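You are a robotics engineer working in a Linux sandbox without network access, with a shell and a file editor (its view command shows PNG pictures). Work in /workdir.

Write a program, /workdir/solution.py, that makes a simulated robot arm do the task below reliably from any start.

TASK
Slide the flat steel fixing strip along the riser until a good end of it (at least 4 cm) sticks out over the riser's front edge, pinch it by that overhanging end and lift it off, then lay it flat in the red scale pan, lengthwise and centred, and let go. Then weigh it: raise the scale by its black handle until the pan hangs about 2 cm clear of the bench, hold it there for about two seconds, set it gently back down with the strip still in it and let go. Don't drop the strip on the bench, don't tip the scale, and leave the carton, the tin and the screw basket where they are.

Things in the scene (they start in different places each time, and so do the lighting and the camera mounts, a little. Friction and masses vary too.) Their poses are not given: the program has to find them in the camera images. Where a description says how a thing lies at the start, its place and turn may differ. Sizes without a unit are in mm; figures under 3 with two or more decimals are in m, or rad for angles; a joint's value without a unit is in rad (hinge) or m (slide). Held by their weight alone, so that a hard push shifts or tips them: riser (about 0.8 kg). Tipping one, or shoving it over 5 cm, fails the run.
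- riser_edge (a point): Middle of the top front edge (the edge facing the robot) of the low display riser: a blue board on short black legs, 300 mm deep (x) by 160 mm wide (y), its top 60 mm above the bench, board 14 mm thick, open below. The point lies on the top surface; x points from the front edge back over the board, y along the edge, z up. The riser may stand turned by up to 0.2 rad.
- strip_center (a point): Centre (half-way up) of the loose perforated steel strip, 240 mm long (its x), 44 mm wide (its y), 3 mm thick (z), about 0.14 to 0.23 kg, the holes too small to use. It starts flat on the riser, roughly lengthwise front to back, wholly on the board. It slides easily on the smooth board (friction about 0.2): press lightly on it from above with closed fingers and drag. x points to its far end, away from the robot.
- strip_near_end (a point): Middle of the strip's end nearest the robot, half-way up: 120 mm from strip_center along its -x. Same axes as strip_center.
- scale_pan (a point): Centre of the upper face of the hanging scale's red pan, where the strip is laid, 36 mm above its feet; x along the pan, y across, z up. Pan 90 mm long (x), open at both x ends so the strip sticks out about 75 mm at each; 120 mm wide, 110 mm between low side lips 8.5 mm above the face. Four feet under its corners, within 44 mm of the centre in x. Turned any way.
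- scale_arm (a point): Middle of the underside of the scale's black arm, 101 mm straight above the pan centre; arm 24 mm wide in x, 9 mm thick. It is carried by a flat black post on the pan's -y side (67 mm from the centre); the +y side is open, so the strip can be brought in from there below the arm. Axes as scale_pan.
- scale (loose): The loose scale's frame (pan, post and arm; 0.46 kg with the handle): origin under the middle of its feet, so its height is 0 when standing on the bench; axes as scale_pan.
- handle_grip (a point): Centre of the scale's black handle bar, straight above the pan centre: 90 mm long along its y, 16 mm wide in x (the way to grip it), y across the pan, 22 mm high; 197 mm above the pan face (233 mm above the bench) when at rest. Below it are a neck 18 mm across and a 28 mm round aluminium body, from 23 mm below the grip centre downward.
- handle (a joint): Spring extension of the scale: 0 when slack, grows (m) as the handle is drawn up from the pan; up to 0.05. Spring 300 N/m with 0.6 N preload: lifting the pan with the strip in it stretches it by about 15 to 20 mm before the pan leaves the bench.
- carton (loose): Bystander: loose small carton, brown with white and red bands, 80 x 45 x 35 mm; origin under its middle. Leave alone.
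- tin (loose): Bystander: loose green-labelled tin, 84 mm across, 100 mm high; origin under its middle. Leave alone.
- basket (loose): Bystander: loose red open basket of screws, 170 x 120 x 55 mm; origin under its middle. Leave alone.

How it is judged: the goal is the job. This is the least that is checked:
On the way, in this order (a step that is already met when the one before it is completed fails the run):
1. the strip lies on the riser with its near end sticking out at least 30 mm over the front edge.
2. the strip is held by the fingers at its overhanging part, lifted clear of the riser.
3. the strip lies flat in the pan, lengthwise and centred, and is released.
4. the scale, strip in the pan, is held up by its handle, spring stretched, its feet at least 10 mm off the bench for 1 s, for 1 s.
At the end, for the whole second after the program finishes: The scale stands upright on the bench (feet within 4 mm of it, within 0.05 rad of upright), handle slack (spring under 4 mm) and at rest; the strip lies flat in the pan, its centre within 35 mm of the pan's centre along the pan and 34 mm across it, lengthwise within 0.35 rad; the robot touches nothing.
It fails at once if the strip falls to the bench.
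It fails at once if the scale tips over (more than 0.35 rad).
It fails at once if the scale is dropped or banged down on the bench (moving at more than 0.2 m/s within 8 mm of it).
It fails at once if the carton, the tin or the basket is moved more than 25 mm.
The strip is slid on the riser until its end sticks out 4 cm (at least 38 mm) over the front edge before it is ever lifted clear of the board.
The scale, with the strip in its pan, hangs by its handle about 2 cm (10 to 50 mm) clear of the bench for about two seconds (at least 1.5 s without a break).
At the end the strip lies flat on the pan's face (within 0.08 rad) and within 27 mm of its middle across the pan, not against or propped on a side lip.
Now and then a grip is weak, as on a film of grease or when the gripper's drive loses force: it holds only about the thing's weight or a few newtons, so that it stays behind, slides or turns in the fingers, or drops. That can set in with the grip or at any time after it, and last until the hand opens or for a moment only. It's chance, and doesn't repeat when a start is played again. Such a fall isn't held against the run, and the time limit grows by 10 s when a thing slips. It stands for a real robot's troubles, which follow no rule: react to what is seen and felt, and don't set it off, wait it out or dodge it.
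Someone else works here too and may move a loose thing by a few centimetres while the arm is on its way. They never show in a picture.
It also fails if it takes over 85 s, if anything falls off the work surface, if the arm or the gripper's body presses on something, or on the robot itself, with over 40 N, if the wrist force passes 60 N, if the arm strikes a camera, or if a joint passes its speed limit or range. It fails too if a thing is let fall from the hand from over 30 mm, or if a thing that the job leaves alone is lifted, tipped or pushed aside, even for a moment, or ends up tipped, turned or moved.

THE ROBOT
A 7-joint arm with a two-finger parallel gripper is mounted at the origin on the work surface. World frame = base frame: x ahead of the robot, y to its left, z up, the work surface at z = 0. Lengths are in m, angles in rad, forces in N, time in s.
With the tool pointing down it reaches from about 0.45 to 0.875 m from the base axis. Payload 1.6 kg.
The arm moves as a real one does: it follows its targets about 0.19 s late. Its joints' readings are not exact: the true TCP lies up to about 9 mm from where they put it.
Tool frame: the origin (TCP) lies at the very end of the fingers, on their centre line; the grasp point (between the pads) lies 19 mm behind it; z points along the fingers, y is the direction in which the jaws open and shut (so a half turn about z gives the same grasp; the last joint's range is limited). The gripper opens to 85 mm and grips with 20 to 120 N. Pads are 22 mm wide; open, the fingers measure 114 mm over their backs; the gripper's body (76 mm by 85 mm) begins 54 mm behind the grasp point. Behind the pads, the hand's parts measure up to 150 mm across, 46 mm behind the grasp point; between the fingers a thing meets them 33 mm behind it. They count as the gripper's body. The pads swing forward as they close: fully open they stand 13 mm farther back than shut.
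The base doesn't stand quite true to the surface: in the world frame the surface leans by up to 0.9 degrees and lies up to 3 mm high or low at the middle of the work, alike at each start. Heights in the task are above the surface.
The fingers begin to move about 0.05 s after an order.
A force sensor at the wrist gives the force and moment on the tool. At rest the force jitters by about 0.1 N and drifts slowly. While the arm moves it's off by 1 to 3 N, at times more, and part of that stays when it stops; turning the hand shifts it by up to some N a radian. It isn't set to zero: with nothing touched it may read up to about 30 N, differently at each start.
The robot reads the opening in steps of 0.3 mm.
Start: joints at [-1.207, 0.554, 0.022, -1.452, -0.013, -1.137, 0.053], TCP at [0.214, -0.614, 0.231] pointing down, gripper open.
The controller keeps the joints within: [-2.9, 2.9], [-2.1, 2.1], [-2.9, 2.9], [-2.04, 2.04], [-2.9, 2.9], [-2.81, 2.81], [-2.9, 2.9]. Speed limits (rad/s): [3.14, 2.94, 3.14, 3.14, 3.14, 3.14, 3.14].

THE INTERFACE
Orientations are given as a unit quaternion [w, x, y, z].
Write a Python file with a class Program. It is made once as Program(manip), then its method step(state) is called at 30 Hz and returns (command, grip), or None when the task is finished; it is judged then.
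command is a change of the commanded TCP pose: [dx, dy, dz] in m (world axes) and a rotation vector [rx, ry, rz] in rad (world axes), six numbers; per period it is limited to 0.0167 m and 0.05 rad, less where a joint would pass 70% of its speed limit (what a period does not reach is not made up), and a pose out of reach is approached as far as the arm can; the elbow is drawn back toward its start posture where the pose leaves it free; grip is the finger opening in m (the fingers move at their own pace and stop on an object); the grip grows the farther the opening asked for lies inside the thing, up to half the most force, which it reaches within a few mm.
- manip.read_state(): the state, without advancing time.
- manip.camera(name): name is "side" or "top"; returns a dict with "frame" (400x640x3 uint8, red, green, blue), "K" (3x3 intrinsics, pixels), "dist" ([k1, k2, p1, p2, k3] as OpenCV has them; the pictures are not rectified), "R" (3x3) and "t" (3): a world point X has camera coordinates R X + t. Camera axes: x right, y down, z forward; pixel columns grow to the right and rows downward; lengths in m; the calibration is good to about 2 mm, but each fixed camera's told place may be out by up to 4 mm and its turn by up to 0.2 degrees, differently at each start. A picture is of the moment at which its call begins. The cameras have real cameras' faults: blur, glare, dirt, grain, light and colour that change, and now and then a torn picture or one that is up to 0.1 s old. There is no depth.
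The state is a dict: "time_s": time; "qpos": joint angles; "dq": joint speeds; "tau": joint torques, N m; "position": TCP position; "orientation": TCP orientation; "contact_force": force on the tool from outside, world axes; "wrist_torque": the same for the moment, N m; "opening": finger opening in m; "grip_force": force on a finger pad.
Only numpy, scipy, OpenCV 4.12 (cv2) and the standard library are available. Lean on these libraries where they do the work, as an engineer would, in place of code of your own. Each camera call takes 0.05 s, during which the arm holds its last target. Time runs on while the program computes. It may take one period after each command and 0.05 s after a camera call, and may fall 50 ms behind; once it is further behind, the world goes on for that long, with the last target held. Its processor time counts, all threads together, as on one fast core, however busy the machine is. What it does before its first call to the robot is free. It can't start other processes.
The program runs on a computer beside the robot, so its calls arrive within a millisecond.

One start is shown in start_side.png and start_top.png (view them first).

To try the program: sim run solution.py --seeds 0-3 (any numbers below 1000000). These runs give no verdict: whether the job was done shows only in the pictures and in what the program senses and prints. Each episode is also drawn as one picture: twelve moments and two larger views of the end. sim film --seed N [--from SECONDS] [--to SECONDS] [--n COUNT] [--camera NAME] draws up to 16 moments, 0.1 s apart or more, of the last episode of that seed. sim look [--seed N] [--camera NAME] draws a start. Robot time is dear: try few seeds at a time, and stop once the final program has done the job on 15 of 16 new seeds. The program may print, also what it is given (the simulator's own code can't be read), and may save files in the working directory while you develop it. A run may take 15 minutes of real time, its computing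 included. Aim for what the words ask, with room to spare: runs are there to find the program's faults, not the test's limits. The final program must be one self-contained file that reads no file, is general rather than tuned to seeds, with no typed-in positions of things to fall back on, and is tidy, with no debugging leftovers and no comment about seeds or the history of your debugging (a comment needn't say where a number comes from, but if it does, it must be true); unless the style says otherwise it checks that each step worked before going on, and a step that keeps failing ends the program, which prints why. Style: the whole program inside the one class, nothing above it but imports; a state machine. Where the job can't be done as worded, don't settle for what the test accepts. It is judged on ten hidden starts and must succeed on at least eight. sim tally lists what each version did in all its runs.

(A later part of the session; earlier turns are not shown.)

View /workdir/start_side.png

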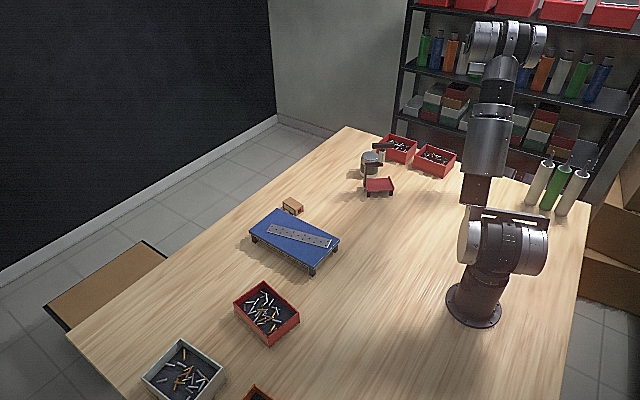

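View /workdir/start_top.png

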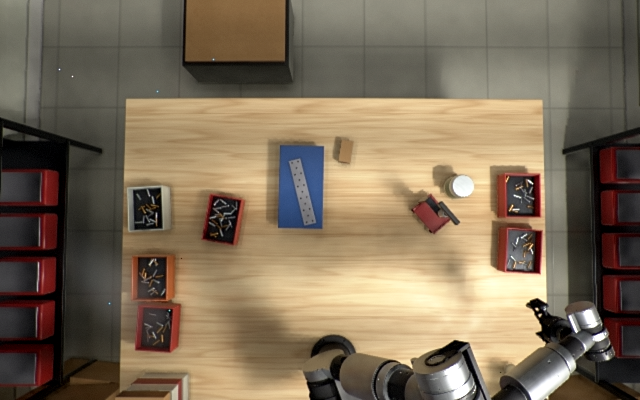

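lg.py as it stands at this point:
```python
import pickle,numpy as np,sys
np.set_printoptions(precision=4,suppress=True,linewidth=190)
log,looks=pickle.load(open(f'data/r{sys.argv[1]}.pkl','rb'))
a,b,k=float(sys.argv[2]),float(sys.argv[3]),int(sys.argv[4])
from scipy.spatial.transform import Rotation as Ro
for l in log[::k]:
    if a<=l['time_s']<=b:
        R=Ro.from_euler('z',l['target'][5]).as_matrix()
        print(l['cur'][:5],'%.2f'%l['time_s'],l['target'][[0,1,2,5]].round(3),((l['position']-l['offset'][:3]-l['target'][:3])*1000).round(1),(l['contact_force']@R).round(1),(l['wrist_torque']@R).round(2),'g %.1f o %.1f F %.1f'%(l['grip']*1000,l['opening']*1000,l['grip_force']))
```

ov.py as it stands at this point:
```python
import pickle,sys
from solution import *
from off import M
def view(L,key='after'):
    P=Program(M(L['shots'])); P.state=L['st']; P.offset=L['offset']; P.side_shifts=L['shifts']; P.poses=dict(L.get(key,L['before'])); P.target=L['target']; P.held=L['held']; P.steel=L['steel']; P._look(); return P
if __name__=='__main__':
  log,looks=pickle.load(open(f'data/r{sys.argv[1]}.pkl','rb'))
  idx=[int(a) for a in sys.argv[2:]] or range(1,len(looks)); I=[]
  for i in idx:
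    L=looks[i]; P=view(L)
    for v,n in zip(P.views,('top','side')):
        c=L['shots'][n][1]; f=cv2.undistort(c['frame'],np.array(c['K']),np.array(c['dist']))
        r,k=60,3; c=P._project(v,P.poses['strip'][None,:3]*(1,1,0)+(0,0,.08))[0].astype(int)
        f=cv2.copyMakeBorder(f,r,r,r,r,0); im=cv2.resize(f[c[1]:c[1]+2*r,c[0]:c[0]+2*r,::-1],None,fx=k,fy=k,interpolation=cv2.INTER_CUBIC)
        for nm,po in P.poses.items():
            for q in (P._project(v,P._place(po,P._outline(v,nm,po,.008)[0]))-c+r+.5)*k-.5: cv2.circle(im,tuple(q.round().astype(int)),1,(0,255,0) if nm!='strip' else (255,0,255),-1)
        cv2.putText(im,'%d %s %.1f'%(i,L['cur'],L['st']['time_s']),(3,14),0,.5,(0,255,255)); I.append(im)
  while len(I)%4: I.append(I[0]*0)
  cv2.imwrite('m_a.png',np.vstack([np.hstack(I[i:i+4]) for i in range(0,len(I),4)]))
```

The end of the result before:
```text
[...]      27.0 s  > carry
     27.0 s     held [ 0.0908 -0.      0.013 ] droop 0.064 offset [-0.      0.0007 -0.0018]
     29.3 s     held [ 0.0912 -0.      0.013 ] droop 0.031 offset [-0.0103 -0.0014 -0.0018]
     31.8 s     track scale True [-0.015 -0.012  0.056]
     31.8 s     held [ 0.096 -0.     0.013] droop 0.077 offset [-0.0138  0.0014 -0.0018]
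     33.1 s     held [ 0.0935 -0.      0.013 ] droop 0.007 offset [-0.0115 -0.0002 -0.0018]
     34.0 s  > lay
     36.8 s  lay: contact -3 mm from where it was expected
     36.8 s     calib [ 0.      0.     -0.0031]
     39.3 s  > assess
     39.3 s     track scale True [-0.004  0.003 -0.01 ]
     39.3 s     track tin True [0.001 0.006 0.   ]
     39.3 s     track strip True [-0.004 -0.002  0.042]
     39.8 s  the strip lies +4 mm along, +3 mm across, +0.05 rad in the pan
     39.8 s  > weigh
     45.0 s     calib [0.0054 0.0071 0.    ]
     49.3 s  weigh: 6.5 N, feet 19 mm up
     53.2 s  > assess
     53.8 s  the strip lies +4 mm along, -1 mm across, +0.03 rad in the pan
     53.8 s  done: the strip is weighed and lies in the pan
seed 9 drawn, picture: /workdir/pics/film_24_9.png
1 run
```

```bash
cd /workdir; python3 lg.py 14 12 16 3; python3 lg.py 0 24.3 27 3;  python3 lg.py 0 33.5 36 3; python3 lg.py 0 19 22 6; python3 lg.py 0 43.5 45 3; python3 lg.py 0 47.5 50 4; python3 ov.py 14 2 3 4 5 6 7 8 9
```

View /workdir/m_a.png

View /workdir/pics/film_23_14.png

```text
pinch 12.02 [0.333 0.281 0.063 0.144] [0.1 0.2 8.5] [ 4.2  2.3 -1.1] [-0.06  0.02 -0.1 ] g 85.0 o 85.1 F 0.0
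pinch 12.12 [0.333 0.281 0.059 0.144] [0.  0.1 8.4] [ 4.7  3.  -1.3] [-0.04  0.04 -0.12] g 85.0 o 85.1 F 0.0
pinch 12.22 [0.333 0.281 0.055 0.144] [0.1 0.1 8.4] [ 5.   2.9 -1.9] [-0.07  0.04 -0.1 ] g 85.0 o 85.1 F 0.0
pinch 12.32 [0.333 0.281 0.051 0.144] [-0.1  0.   8.4] [ 4.9  2.9 -1.4] [-0.07  0.05 -0.1 ] g 85.0 o 85.1 F 0.0
pinch 12.42 [0.333 0.281 0.048 0.144] [-0.1  0.   7.4] [ 4.7  2.5 -1.8] [-0.06  0.05 -0.11] g 85.0 o 85.1 F 0.0
pinch 12.52 [0.333 0.281 0.048 0.144] [-0.1 -0.   3.6] [ 5.4  2.2 -1.4] [-0.06  0.05 -0.13] g 85.0 o 85.1 F 0.0
pinch 12.62 [0.333 0.281 0.048 0.144] [-0.2 -0.3  1. ] [ 4.8  2.4 -1.6] [-0.06  0.04 -0.11] g 82.4 o 85.1 F 0.0
pinch 12.72 [0.333 0.281 0.048 0.144] [-0.1 -0.2  0.3] [ 4.9  2.6 -1.8] [-0.05  0.04 -0.12] g 74.4 o 81.0 F 0.0
pinch 12.82 [0.333 0.281 0.048 0.144] [-0.  -0.   0.3] [ 4.8  2.7 -1.4] [-0.05  0.05 -0.1 ] g 66.5 o 73.2 F 0.0
pinch 12.92 [0.333 0.281 0.048 0.144] [-0.   0.1  0.3] [ 4.5  2.9 -1.4] [-0.06  0.03 -0.11] g 58.5 o 65.3 F 0.0
pinch 13.02 [0.333 0.281 0.048 0.144] [-0.   0.1  0.3] [ 4.8  3.1 -1.5] [-0.05  0.05 -0.11] g 50.6 o 57.2 F 0.0
pinch 13.12 [0.333 0.281 0.048 0.144] [-0.   0.1  0.2] [ 4.6  3.  -1.6] [-0.07  0.06 -0.1 ] g 42.6 o 49.3 F 0.0
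pinch 13.22 [0.333 0.281 0.048 0.144] [-0.   0.   0.2] [4.  3.4 1.8] [ 0.03  0.09 -0.09] g 34.0 o 42.0 F 52.3
pinch 13.32 [0.333 0.281 0.048 0.144] [0.  0.  0.2] [3.8 3.7 2.4] [ 0.03  0.1  -0.08] g 25.0 o 41.7 F 60.0
pinch 13.42 [0.333 0.281 0.048 0.144] [ 0.  -0.   0.2] [4.1 3.7 1. ] [ 0.    0.06 -0.08] g 25.0 o 41.7 F 60.3
pinch 13.52 [0.333 0.281 0.048 0.144] [ 0.  -0.   0.1] [ 4.6  3.  -1. ] [-0.04  0.03 -0.07] g 25.0 o 43.6 F 7.1
pinch 13.62 [0.333 0.281 0.049 0.144] [ 0.  -0.1 -0.1] [ 4.6  3.1 -1.1] [ 0.    0.   -0.08] g 25.0 o 43.9 F 5.6
pinch 13.72 [0.333 0.281 0.051 0.144] [-0.  -0.1 -2.4] [ 4.8  3.1 -1.1] [ 0.01  0.03 -0.07] g 25.0 o 43.9 F 5.4
pinch 13.82 [0.333 0.281 0.056 0.144] [-0.  -0.1 -7.9] [ 4.8  3.1 -2.4] [-0.01  0.03 -0.08] g 25.0 o 43.9 F 5.4
pinch 13.92 [0.333 0.281 0.062 0.144] [ -1.   -1.  -12.1] [ 5.1  2.5 -2.8] [-0.03  0.05 -0.09] g 25.0 o 43.9 F 5.2
pinch 14.02 [0.333 0.281 0.068 0.144] [ -0.8  -1.  -13.1] [ 4.9  2.8 -2.8] [-0.07  0.05 -0.08] g 25.0 o 43.9 F 4.7
pinch 14.12 [0.333 0.281 0.074 0.144] [ -0.3  -0.4 -12.8] [ 5.4  3.  -2.3] [-0.05  0.01 -0.1 ] g 25.0 o 41.7 F 0.0
pinch 14.22 [0.333 0.281 0.08  0.144] [ -0.1  -0.1 -12. ] [ 5.6  3.4 -2.3] [-0.07  0.05 -0.11] g 25.0 o 26.3 F 0.0
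pinch 14.32 [0.333 0.281 0.082 0.144] [-0.1  0.1 -8.1] [ 5.3  2.5 -2.8] [-0.07  0.03 -0.12] g 25.0 o 24.9 F 0.0
pinch 14.42 [0.333 0.281 0.082 0.144] [ 0.1  0.2 -3.3] [ 5.4  2.6 -1.8] [-0.07  0.03 -0.11] g 25.0 o 24.9 F 0.0
pinch 14.52 [0.333 0.281 0.082 0.144] [ 0.   0.2 -1. ] [ 4.4  2.5 -2.1] [-0.08  0.05 -0.1 ] g 25.0 o 24.9 F 0.0
pinch 14.62 [0.333 0.281 0.082 0.144] [-0.1  0.1 -0.4] [ 4.8  2.6 -2.3] [-0.07  0.04 -0.11] g 25.0 o 24.9 F 0.0
set_d 14.72 [0.333 0.281 0.082 0.144] [-0.2 -0.1 -0.3] [ 4.9  2.4 -1.9] [-0.08  0.03 -0.08] g 26.6 o 24.9 F 0.0
set_d 14.82 [0.333 0.281 0.082 0.144] [-0.1 -0.2 -0.2] [ 4.8  2.4 -2. ] [-0.06  0.04 -0.1 ] g 31.4 o 27.6 F 0.0
set_d 14.92 [0.333 0.281 0.082 0.144] [-0.1 -0.2 -0.2] [ 4.7  2.5 -1.9] [-0.06  0.03 -0.11] g 36.3 o 32.5 F 0.0
set_d 15.02 [0.333 0.281 0.082 0.144] [-0.1 -0.1 -0.1] [ 4.6  2.2 -1.7] [-0.05  0.05 -0.1 ] g 41.1 o 37.1 F 0.0
set_d 15.12 [0.333 0.281 0.082 0.144] [-0.1 -0.1 -0. ] [ 5.1  2.3 -1.6] [-0.05  0.02 -0.11] g 45.9 o 42.0 F 0.0
set_d 15.22 [0.333 0.281 0.082 0.144] [-0.1 -0.   0. ] [ 4.6  2.2 -1.7] [-0.05  0.04 -0.12] g 50.7 o 46.9 F 0.0
set_d 15.32 [0.333 0.281 0.082 0.144] [-0.1 -0.   0. ] [ 4.8  2.2 -1.7] [-0.07  0.03 -0.1 ] g 55.6 o 51.8 F 0.0
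set_d 15.42 [0.333 0.281 0.082 0.144] [-0.1 -0.   0. ] [ 4.7  2.2 -1.8] [-0.06  0.01 -0.1 ] g 60.4 o 56.6 F 0.0
set_d 15.52 [0.333 0.281 0.082 0.144] [-0.1 -0.   0. ] [ 4.8  2.2 -1.7] [-0.07  0.05 -0.11] g 62.0 o 61.2 F 0.0
set_d 15.62 [0.333 0.281 0.082 0.144] [-0.1 -0.  -0.3] [ 4.8  2.2 -1.9] [-0.05  0.04 -0.09] g 62.0 o 62.1 F 0.0
set_d 15.72 [0.333 0.281 0.087 0.144] [-0.1 -0.  -4.7] [ 4.6  2.2 -2.1] [-0.06  0.03 -0.11] g 62.0 o 62.1 F 0.0
set_d 15.82 [0.333 0.281 0.097 0.144] [ -0.2  -0.2 -14. ] [ 4.1  3.5 -2. ] [-0.06  0.04 -0.1 ] g 62.0 o 62.1 F 0.0
set_d 15.92 [0.333 0.281 0.107 0.144] [ -0.3  -0.4 -18.7] [ 4.8  2.6 -2.8] [-0.06  0.03 -0.11] g 62.0 o 62.1 F 0.0
pinch 24.32 [ 0.488  0.251  0.062 -0.183] [ 0.2 -0.3  8.4] [-1.6  4.6 -9.7] [0.07 0.07 0.02] g 85.0 o 85.1 F 0.0
pinch 24.42 [ 0.488  0.251  0.058 -0.183] [ 0.2 -0.5  8.3] [-1.3  4.7 -9.7] [0.06 0.08 0.03] g 85.0 o 85.1 F 0.0
pinch 24.52 [ 0.488  0.251  0.054 -0.183] [ 0.3 -0.7  8.3] [-1.6  4.4 -9.9] [0.09 0.07 0.03] g 85.0 o 85.1 F 0.0
pinch 24.62 [ 0.488  0.251  0.05  -0.183] [ 0.3 -0.7  8.4] [ -0.9   5.4 -10. ] [0.07 0.09 0.04] g 85.0 o 85.1 F 0.0
pinch 24.72 [ 0.488  0.251  0.048 -0.183] [ 0.2 -0.5  6.1] [ -2.3   4.5 -10.5] [0.05 0.08 0.03] g 85.0 o 85.1 F 0.0
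pinch 24.82 [ 0.488  0.251  0.048 -0.183] [-0.  -0.3  2.5] [ -1.6   4.9 -10.9] [0.08 0.08 0.02] g 85.0 o 85.1 F 0.0
pinch 24.92 [ 0.488  0.251  0.048 -0.183] [-0.2 -0.3  0.6] [ -1.4   4.9 -10.5] [0.07 0.08 0.03] g 79.7 o 85.1 F 0.0
pinch 25.02 [ 0.488  0.251  0.048 -0.183] [-0.1 -0.1  0.3] [ -1.2   4.9 -10.5] [0.07 0.08 0.03] g 71.8 o 78.6 F 0.0
pinch 25.12 [ 0.488  0.251  0.048 -0.183] [-0.1 -0.   0.3] [ -1.2   4.6 -10.6] [0.05 0.08 0.03] g 63.8 o 70.5 F 0.0
pinch 25.22 [ 0.488  0.251  0.048 -0.183] [-0.1 -0.   0.3] [ -1.1   4.7 -10.3] [0.05 0.08 0.04] g 55.9 o 62.6 F 0.0
pinch 25.32 [ 0.488  0.251  0.048 -0.183] [-0.2 -0.1  0.1] [ -1.3   4.8 -10.5] [0.06 0.07 0.04] g 47.9 o 54.7 F 0.0
pinch 25.42 [ 0.488  0.251  0.048 -0.183] [-0.3 -0.2 -0. ] [ -1.    5.2 -10.3] [0.07 0.08 0.04] g 40.0 o 46.6 F 0.0
pinch 25.52 [ 0.488  0.251  0.048 -0.183] [-0.3 -0.2 -0. ] [-1.6  5.4 -5.9] [0.15 0.1  0.03] g 31.0 o 41.7 F 59.9
pinch 25.62 [ 0.488  0.251  0.048 -0.183] [-0.3 -0.2  0.1] [-1.8  4.9 -6.1] [0.07 0.16 0.02] g 25.0 o 41.7 F 59.9
pinch 25.72 [ 0.488  0.251  0.048 -0.183] [-0.3 -0.1  0.1] [-2.6  4.9 -6.2] [0.01 0.24 0.03] g 25.0 o 41.7 F 60.0
pinch 25.82 [ 0.488  0.251  0.048 -0.183] [-0.2 -0.1  0.1] [-2.6  4.5 -5.9] [-0.01  0.23  0.01] g 25.0 o 41.7 F 60.0
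pinch 25.92 [ 0.488  0.251  0.049 -0.183] [-0.1 -0.1 -0.4] [-2.4  4.6 -5.9] [-0.02  0.22  0.01] g 25.0 o 41.7 F 60.0
pinch 26.02 [ 0.488  0.251  0.053 -0.183] [-0.  -0.1 -4. ] [-2.4  4.3 -5.7] [-0.04  0.22  0.01] g 25.0 o 41.7 F 60.0
pinch 26.12 [ 0.488  0.251  0.058 -0.183] [-0.  -0.1 -9.6] [-0.5  4.8 -7.8] [ 0.1  -0.01  0.03] g 25.0 o 41.7 F 60.2
pinch 26.22 [ 0.488  0.251  0.064 -0.183] [ -1.   -0.5 -13.1] [ -1.8   5.  -12.8] [0.08 0.13 0.03] g 25.0 o 41.7 F 60.7
pinch 26.32 [ 0.488  0.251  0.07  -0.183] [ -0.9  -0.4 -13.6] [ -1.3   4.5 -12.8] [0.07 0.3  0.02] g 25.0 o 41.7 F 60.7
pinch 26.42 [ 0.488  0.251  0.076 -0.183] [ -0.4  -0.1 -13. ] [ -0.7   4.3 -12.1] [0.06 0.24 0.04] g 25.0 o 41.7 F 60.8
pinch 26.52 [ 0.488  0.251  0.081 -0.183] [ -0.2   0.1 -11.2] [ -1.4   5.7 -12.4] [0.06 0.24 0.03] g 25.0 o 41.7 F 60.8
pinch 26.62 [ 0.488  0.251  0.082 -0.183] [-0.1  0.2 -6.3] [ -1.9   5.  -12.3] [0.05 0.25 0.02] g 25.0 o 41.7 F 60.8
pinch 26.72 [ 0.488  0.251  0.082 -0.183] [ 0.1  0.3 -2.2] [ -1.4   4.8 -12.2] [0.07 0.24 0.03] g 25.0 o 41.7 F 60.8
pinch 26.82 [ 0.488  0.251  0.082 -0.183] [-0.   0.2 -0.6] [ -1.2   4.6 -12.1] [0.07 0.23 0.03] g 25.0 o 41.7 F 60.8
pinch 26.92 [ 0.488  0.251  0.082 -0.183] [-0.2  0.1 -0.4] [ -1.2   4.7 -12.5] [0.05 0.24 0.04] g 25.0 o 41.7 F 60.8
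lay 33.52 [ 0.443 -0.102  0.033 -0.076] [0.2 0.3 2.3] [ -1.2   4.9 -12.2] [0.08 0.24 0.03] g 25.0 o 41.7 F 60.8
lay 33.62 [ 0.443 -0.102  0.032 -0.076] [-0.1  0.1  2.2] [ -0.6   5.  -12.5] [0.08 0.24 0.02] g 25.0 o 41.7 F 60.8
lay 33.72 [ 0.443 -0.102  0.031 -0.076] [-0.1 -0.1  2.1] [ -0.7   4.9 -12.3] [0.07 0.23 0.02] g 25.0 o 41.7 F 60.8
lay 33.82 [ 0.443 -0.102  0.03  -0.076] [-0.1 -0.2  2.2] [ -0.3   4.8 -11.8] [0.07 0.23 0.04] g 25.0 o 41.7 F 60.8
lay 33.92 [ 0.443 -0.102  0.029 -0.076] [-0.1 -0.3  2.2] [ -0.9   4.3 -11.4] [0.08 0.24 0.02] g 25.0 o 41.7 F 60.8
lay 34.02 [ 0.443 -0.102  0.028 -0.076] [-0.1 -0.3  2.2] [ -1.2   4.6 -11.6] [0.06 0.25 0.01] g 25.0 o 41.7 F 60.8
lay 34.12 [ 0.443 -0.102  0.027 -0.076] [-0.2 -0.4  2.3] [ -0.9   4.7 -11.9] [0.08 0.23 0.04] g 25.0 o 41.7 F 60.8
lay 34.22 [ 0.443 -0.102  0.026 -0.076] [-0.2 -0.5  2.3] [ -1.2   4.6 -12.4] [0.09 0.24 0.02] g 25.0 o 41.7 F 60.8
lay 34.32 [ 0.443 -0.102  0.025 -0.076] [-0.2 -0.6  2.3] [ -0.7   4.5 -12.7] [0.06 0.23 0.02] g 25.0 o 41.7 F 60.8
lay 34.42 [ 0.443 -0.102  0.024 -0.076] [-0.1 -0.4  2.3] [ -0.9   4.3 -12. ] [0.07 0.2  0.03] g 25.0 o 41.7 F 60.8
lay 34.52 [ 0.443 -0.102  0.023 -0.076] [-0.  -0.2  2.2] [ -0.6   4.8 -11.2] [ 0.08  0.18 -0.  ] g 25.0 o 41.7 F 60.8
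lay 34.62 [ 0.443 -0.102  0.022 -0.076] [-0.  -0.2  2.2] [ -1.1   4.7 -11.2] [0.07 0.15 0.02] g 25.0 o 41.7 F 60.8
lay 34.72 [ 0.443 -0.102  0.021 -0.076] [ 0.  -0.2  2.2] [ -0.9   4.8 -10.6] [0.09 0.12 0.01] g 25.0 o 41.7 F 60.8
lay 34.82 [ 0.443 -0.102  0.02  -0.076] [ 0.  -0.1  2.2] [ -1.    4.7 -10.6] [0.07 0.09 0.02] g 25.0 o 41.7 F 60.8
lay 34.92 [ 0.443 -0.102  0.024 -0.076] [ 0.  -0.1 -0.3] [-1.3  4.9 -8.3] [0.14 0.09 0.02] g 25.0 o 41.7 F 61.0
lay 35.02 [ 0.443 -0.102  0.024 -0.076] [-0.  -0.1 -0.8] [-0.8  4.4 -7.7] [ 0.07 -0.   -0.01] g 25.0 o 41.7 F 61.1
lay 35.12 [ 0.443 -0.102  0.024 -0.076] [-0.  -0.1 -0.8] [-0.7  4.2 -7.5] [ 0.05  0.02 -0.01] g 25.0 o 41.7 F 61.1
lay 35.22 [ 0.443 -0.102  0.024 -0.076] [-0.1 -0.2 -0.7] [-0.3  5.3 -7.7] [ 0.25 -0.13  0.04] g 42.6 o 41.7 F 61.1
lay 35.32 [ 0.443 -0.102  0.024 -0.076] [-0.4 -0.4 -0.6] [-0.5  5.  -8.2] [ 0.22 -0.06  0.02] g 47.4 o 43.6 F 10.2
lay 35.42 [ 0.443 -0.102  0.024 -0.076] [-0.6 -0.3 -0.5] [ -0.9   4.5 -10.4] [0.06 0.07 0.01] g 52.3 o 48.5 F 0.0
lay 35.52 [ 0.443 -0.102  0.024 -0.076] [-0.6 -0.2 -0.5] [ -0.8   4.5 -10.4] [0.05 0.06 0.03] g 57.1 o 53.1 F 0.0
lay 35.62 [ 0.443 -0.102  0.024 -0.076] [-0.5 -0.1 -0.4] [ -0.9   4.5 -10.4] [0.07 0.06 0.03] g 62.0 o 58.0 F 0.0
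lay 35.72 [ 0.443 -0.102  0.024 -0.076] [-0.4  0.  -0.2] [ -0.9   4.6 -10.4] [0.08 0.07 0.03] g 62.0 o 62.1 F 0.0
lay 35.82 [ 0.443 -0.102  0.026 -0.076] [-0.4  0.  -1.2] [ -1.1   4.5 -10.4] [0.05 0.07 0.01] g 62.0 o 62.1 F 0.0
lay 35.92 [ 0.443 -0.102  0.033 -0.076] [-0.5  0.1 -8.5] [ -1.2   4.5 -10.2] [0.06 0.08 0.04] g 62.0 o 62.1 F 0.0
slide 19.06 [ 0.678  0.212  0.062 -0.077] [ 7.1 -1.4  1. ] [-0.8  4.  -5.7] [-0.02  0.03  0.  ] g 0.0 o -0.0 F 2.3
slide 19.26 [ 0.665  0.215  0.062 -0.093] [16.9 -3.1  0.7] [0.9 4.1 0.1] [-0.   -0.4   0.04] g 0.0 o -0.0 F 5.3
slide 19.46 [ 0.651  0.218  0.062 -0.108] [17.3 -2.9  0.6] [ 0.7  4.6 -1.7] [ 0.02 -0.31  0.02] g 0.0 o -0.0 F 4.3
slide 19.66 [ 0.637  0.22   0.063 -0.124] [17.2 -2.8  0.5] [ 0.3  5.3 -2.3] [ 0.04 -0.25  0.02] g 0.0 o -0.0 F 4.0
slide 19.86 [ 0.624  0.223  0.063 -0.139] [17.2 -2.8  0.4] [ 0.5  3.9 -3.3] [ 0.03 -0.26  0.02] g 0.0 o -0.0 F 3.9
slide 20.06 [ 0.61   0.226  0.063 -0.154] [17.1 -2.7  0.4] [ 1.   4.7 -3.7] [ 0.06 -0.26  0.05] g 0.0 o -0.0 F 3.8
slide 20.26 [ 0.596  0.229  0.063 -0.17 ] [17.1 -2.7  0.3] [ 1.   4.6 -2.8] [ 0.04 -0.25  0.03] g 0.0 o -0.0 F 3.7
slide 20.46 [ 0.582  0.232  0.063 -0.185] [17.  -2.7  0.3] [ 0.3  4.9 -3.3] [ 0.07 -0.24  0.01] g 0.0 o -0.0 F 3.7
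slide 20.66 [ 0.576  0.233  0.063 -0.192] [ 9.9 -1.2  0.3] [ 0.8  4.6 -4.5] [ 0.08 -0.22  0.04] g 0.0 o -0.0 F 3.3
slide 20.86 [ 0.576  0.233  0.063 -0.192] [2.9 0.4 0.4] [ 0.3  4.5 -4.1] [ 0.05 -0.18  0.02] g 0.0 o -0.0 F 3.0
slide 21.06 [ 0.576  0.233  0.065 -0.192] [ 2.3  0.5 -1.6] [ 0.3  4.8 -3.8] [ 0.1  -0.2   0.02] g 0.0 o -0.0 F 3.3
slide 21.26 [ 0.576  0.233  0.074 -0.192] [ 0.1  0.2 -9.4] [ -0.7   4.9 -10.5] [0.07 0.1  0.03] g 0.0 o 0.0 F 0.0
slide 21.46 [ 0.576  0.233  0.075 -0.192] [-0.7 -0.2 -3.1] [ -1.8   5.3 -10.7] [0.06 0.1  0.03] g 85.0 o 0.0 F 0.0
slide 21.66 [ 0.573  0.234  0.084 -0.192] [ 2.5 -0.7 -8.6] [ -1.3   5.4 -11.2] [0.07 0.06 0.05] g 85.0 o 25.7 F 0.0
slide 21.86 [ 0.552  0.238  0.093 -0.192] [21.  -3.8 -9.2] [ 0.1  4.5 -9.7] [0.06 0.02 0.03] g 85.0 o 55.6 F 0.0
weigh 43.50 [ 0.537 -0.113  0.224 -1.612] [-0.3 -0.2  0.1] [-5.9  2.  -7. ] [-0.56  0.13 -0.06] g 0.0 o 14.6 F 66.4
weigh 43.60 [ 0.537 -0.113  0.224 -1.612] [-0.3 -0.2  0.1] [-5.7  1.5 -6.6] [-0.61  0.11 -0.07] g 0.0 o 14.6 F 66.5
weigh 43.70 [ 0.537 -0.113  0.224 -1.612] [-0.2 -0.2  0.1] [-5.7  1.4 -6.2] [-0.64  0.09 -0.07] g 0.0 o 14.6 F 66.6
weigh 43.80 [ 0.537 -0.113  0.226 -1.612] [-0.2 -0.2 -1.5] [-5.6  1.2 -6. ] [-0.67  0.06 -0.07] g 0.0 o 14.6 F 66.6
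weigh 43.90 [ 0.537 -0.113  0.229 -1.612] [-0.2 -0.2 -5. ] [-5.1  1.8 -9.6] [-0.6  -0.01 -0.06] g 0.0 o 14.6 F 66.1
weigh 44.00 [ 0.537 -0.113  0.233 -1.612] [-0.1  0.  -8.1] [ -4.3   3.6 -11.9] [-0.14 -0.07  0.04] g 0.0 o 14.6 F 65.6
weigh 44.10 [ 0.537 -0.113  0.237 -1.612] [-0.2  0.2 -9.2] [ -4.7   4.8 -12.8] [ 0.06 -0.01  0.08] g 0.0 o 14.6 F 65.4
weigh 44.20 [ 0.537 -0.113  0.241 -1.612] [-0.2  0.3 -9. ] [ -5.4   4.9 -13.9] [0.02 0.01 0.11] g 0.0 o 14.6 F 65.2
weigh 44.30 [ 0.537 -0.113  0.245 -1.612] [-0.3  0.3 -8.9] [ -5.6   4.2 -15.9] [0.02 0.04 0.09] g 0.0 o 14.6 F 65.0
weigh 44.40 [ 0.537 -0.113  0.249 -1.612] [-0.3  0.4 -8.9] [ -5.9   3.9 -16.9] [0.02 0.19 0.05] g 0.0 o 14.6 F 64.8
weigh 44.50 [ 0.537 -0.113  0.253 -1.612] [-0.4  0.6 -9. ] [ -6.5   4.6 -17.4] [0.03 0.32 0.07] g 0.0 o 14.6 F 64.7
weigh 44.60 [ 0.537 -0.113  0.257 -1.612] [-0.2  0.3 -8.8] [ -5.5   4.8 -16.2] [0.05 0.2  0.07] g 0.0 o 14.6 F 64.7
weigh 44.70 [ 0.537 -0.113  0.261 -1.612] [-0.1  0.1 -8.4] [ -6.3   4.3 -17.2] [0.05 0.25 0.08] g 0.0 o 14.6 F 64.7
weigh 44.80 [ 0.537 -0.113  0.263 -1.612] [-0.1  0.1 -6.1] [ -6.    4.2 -17. ] [0.03 0.26 0.06] g 0.0 o 14.6 F 64.7
weigh 44.90 [ 0.537 -0.113  0.263 -1.612] [-0.   0.  -2.8] [ -6.6   4.6 -16.1] [0.05 0.25 0.06] g 0.0 o 14.6 F 64.7
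weigh 45.00 [ 0.537 -0.113  0.263 -1.612] [ 0.1 -0.  -0.8] [ -6.    4.7 -16.6] [0.06 0.24 0.07] g 0.0 o 14.6 F 64.7
weigh 47.60 [ 0.537 -0.113  0.241 -1.612] [-0.1 -0.   6.4] [ -5.9   4.4 -16.9] [0.06 0.26 0.07] g 0.0 o 14.6 F 64.7
weigh 47.73 [ 0.537 -0.113  0.237 -1.612] [-0.  -0.   6.4] [ -6.2   3.8 -16.7] [0.04 0.26 0.07] g 0.0 o 14.6 F 64.7
weigh 47.87 [ 0.537 -0.113  0.233 -1.612] [0.  0.  6.5] [ -6.6   5.2 -15.9] [0.03 0.3  0.06] g 0.0 o 14.6 F 64.8
weigh 48.00 [ 0.537 -0.113  0.229 -1.612] [ 0.1 -0.   6.6] [ -6.7   4.6 -14.5] [-0.01  0.35  0.06] g 0.0 o 14.6 F 65.0
weigh 48.13 [ 0.537 -0.113  0.227 -1.612] [0.2 0.  4.7] [ -6.4   4.1 -13.4] [-0.05  0.38  0.05] g 0.0 o 14.6 F 65.2
weigh 48.27 [ 0.537 -0.113  0.227 -1.612] [0.2 0.  1.6] [ -6.9   4.3 -12.3] [0.04 0.42 0.05] g 0.0 o 14.6 F 65.3
weigh 48.40 [ 0.537 -0.113  0.227 -1.612] [0.2 0.  0.9] [ -7.3   4.8 -12.3] [0.03 0.47 0.05] g 0.0 o 14.6 F 65.3
weigh 48.53 [ 0.537 -0.113  0.226 -1.612] [0.2 0.  1.5] [ -6.9   4.4 -12. ] [0.05 0.46 0.07] g 0.0 o 14.6 F 65.3
weigh 48.67 [ 0.537 -0.113  0.225 -1.612] [ 0.1 -0.   1.9] [ -7.2   4.8 -11.7] [0.06 0.47 0.05] g 0.0 o 14.6 F 65.4
weigh 48.80 [ 0.537 -0.113  0.224 -1.612] [ 0.1 -0.   1.9] [ -7.6   5.  -11.6] [0.1  0.51 0.07] g 0.0 o 14.6 F 65.4
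weigh 48.93 [ 0.537 -0.113  0.224 -1.612] [0.2 0.  0. ] [-7.9  5.5 -8.6] [0.11 0.59 0.06] g 0.0 o 14.6 F 66.0
weigh 49.07 [ 0.537 -0.113  0.224 -1.612] [ 0.4  0.1 -0.2] [-8.7  4.3 -4.8] [-0.15  0.7   0.05] g 0.0 o 14.6 F 66.6
weigh 49.20 [ 0.537 -0.113  0.224 -1.612] [ 0.4  0.1 -0.2] [-9.1  3.3 -3.9] [-0.27  0.76  0.06] g 15.1 o 14.6 F 66.7
weigh 49.33 [ 0.537 -0.113  0.224 -1.612] [ 0.6 -0.  -0.3] [-8.3  6.1 -5.5] [0.29 0.56 0.05] g 21.1 o 17.6 F 3.0
weigh 49.47 [ 0.537 -0.113  0.224 -1.612] [ 0.8 -0.2 -0.2] [-7.7  7.3 -4.8] [0.39 0.55 0.03] g 34.2 o 23.8 F 3.1
weigh 49.60 [ 0.537 -0.113  0.224 -1.612] [-0.  -0.6 -0.7] [-6.7  4.4 -9.9] [0.05 0.24 0.07] g 49.6 o 39.3 F 0.0
weigh 49.73 [ 0.537 -0.113  0.224 -1.612] [-0.3 -0.5 -0.8] [-6.1  4.5 -9.9] [0.04 0.21 0.06] g 65.0 o 54.5 F 0.0
weigh 49.87 [ 0.537 -0.113  0.224 -1.612] [-0.2 -0.3 -0.4] [ -5.9   4.5 -10.2] [0.05 0.2  0.06] g 65.0 o 65.0 F 0.0
weigh 50.00 [ 0.537 -0.113  0.229 -1.612] [-0.2 -0.1 -5.1] [ -5.7   4.7 -10.2] [0.05 0.22 0.07] g 65.0 o 65.0 F 0.0
```

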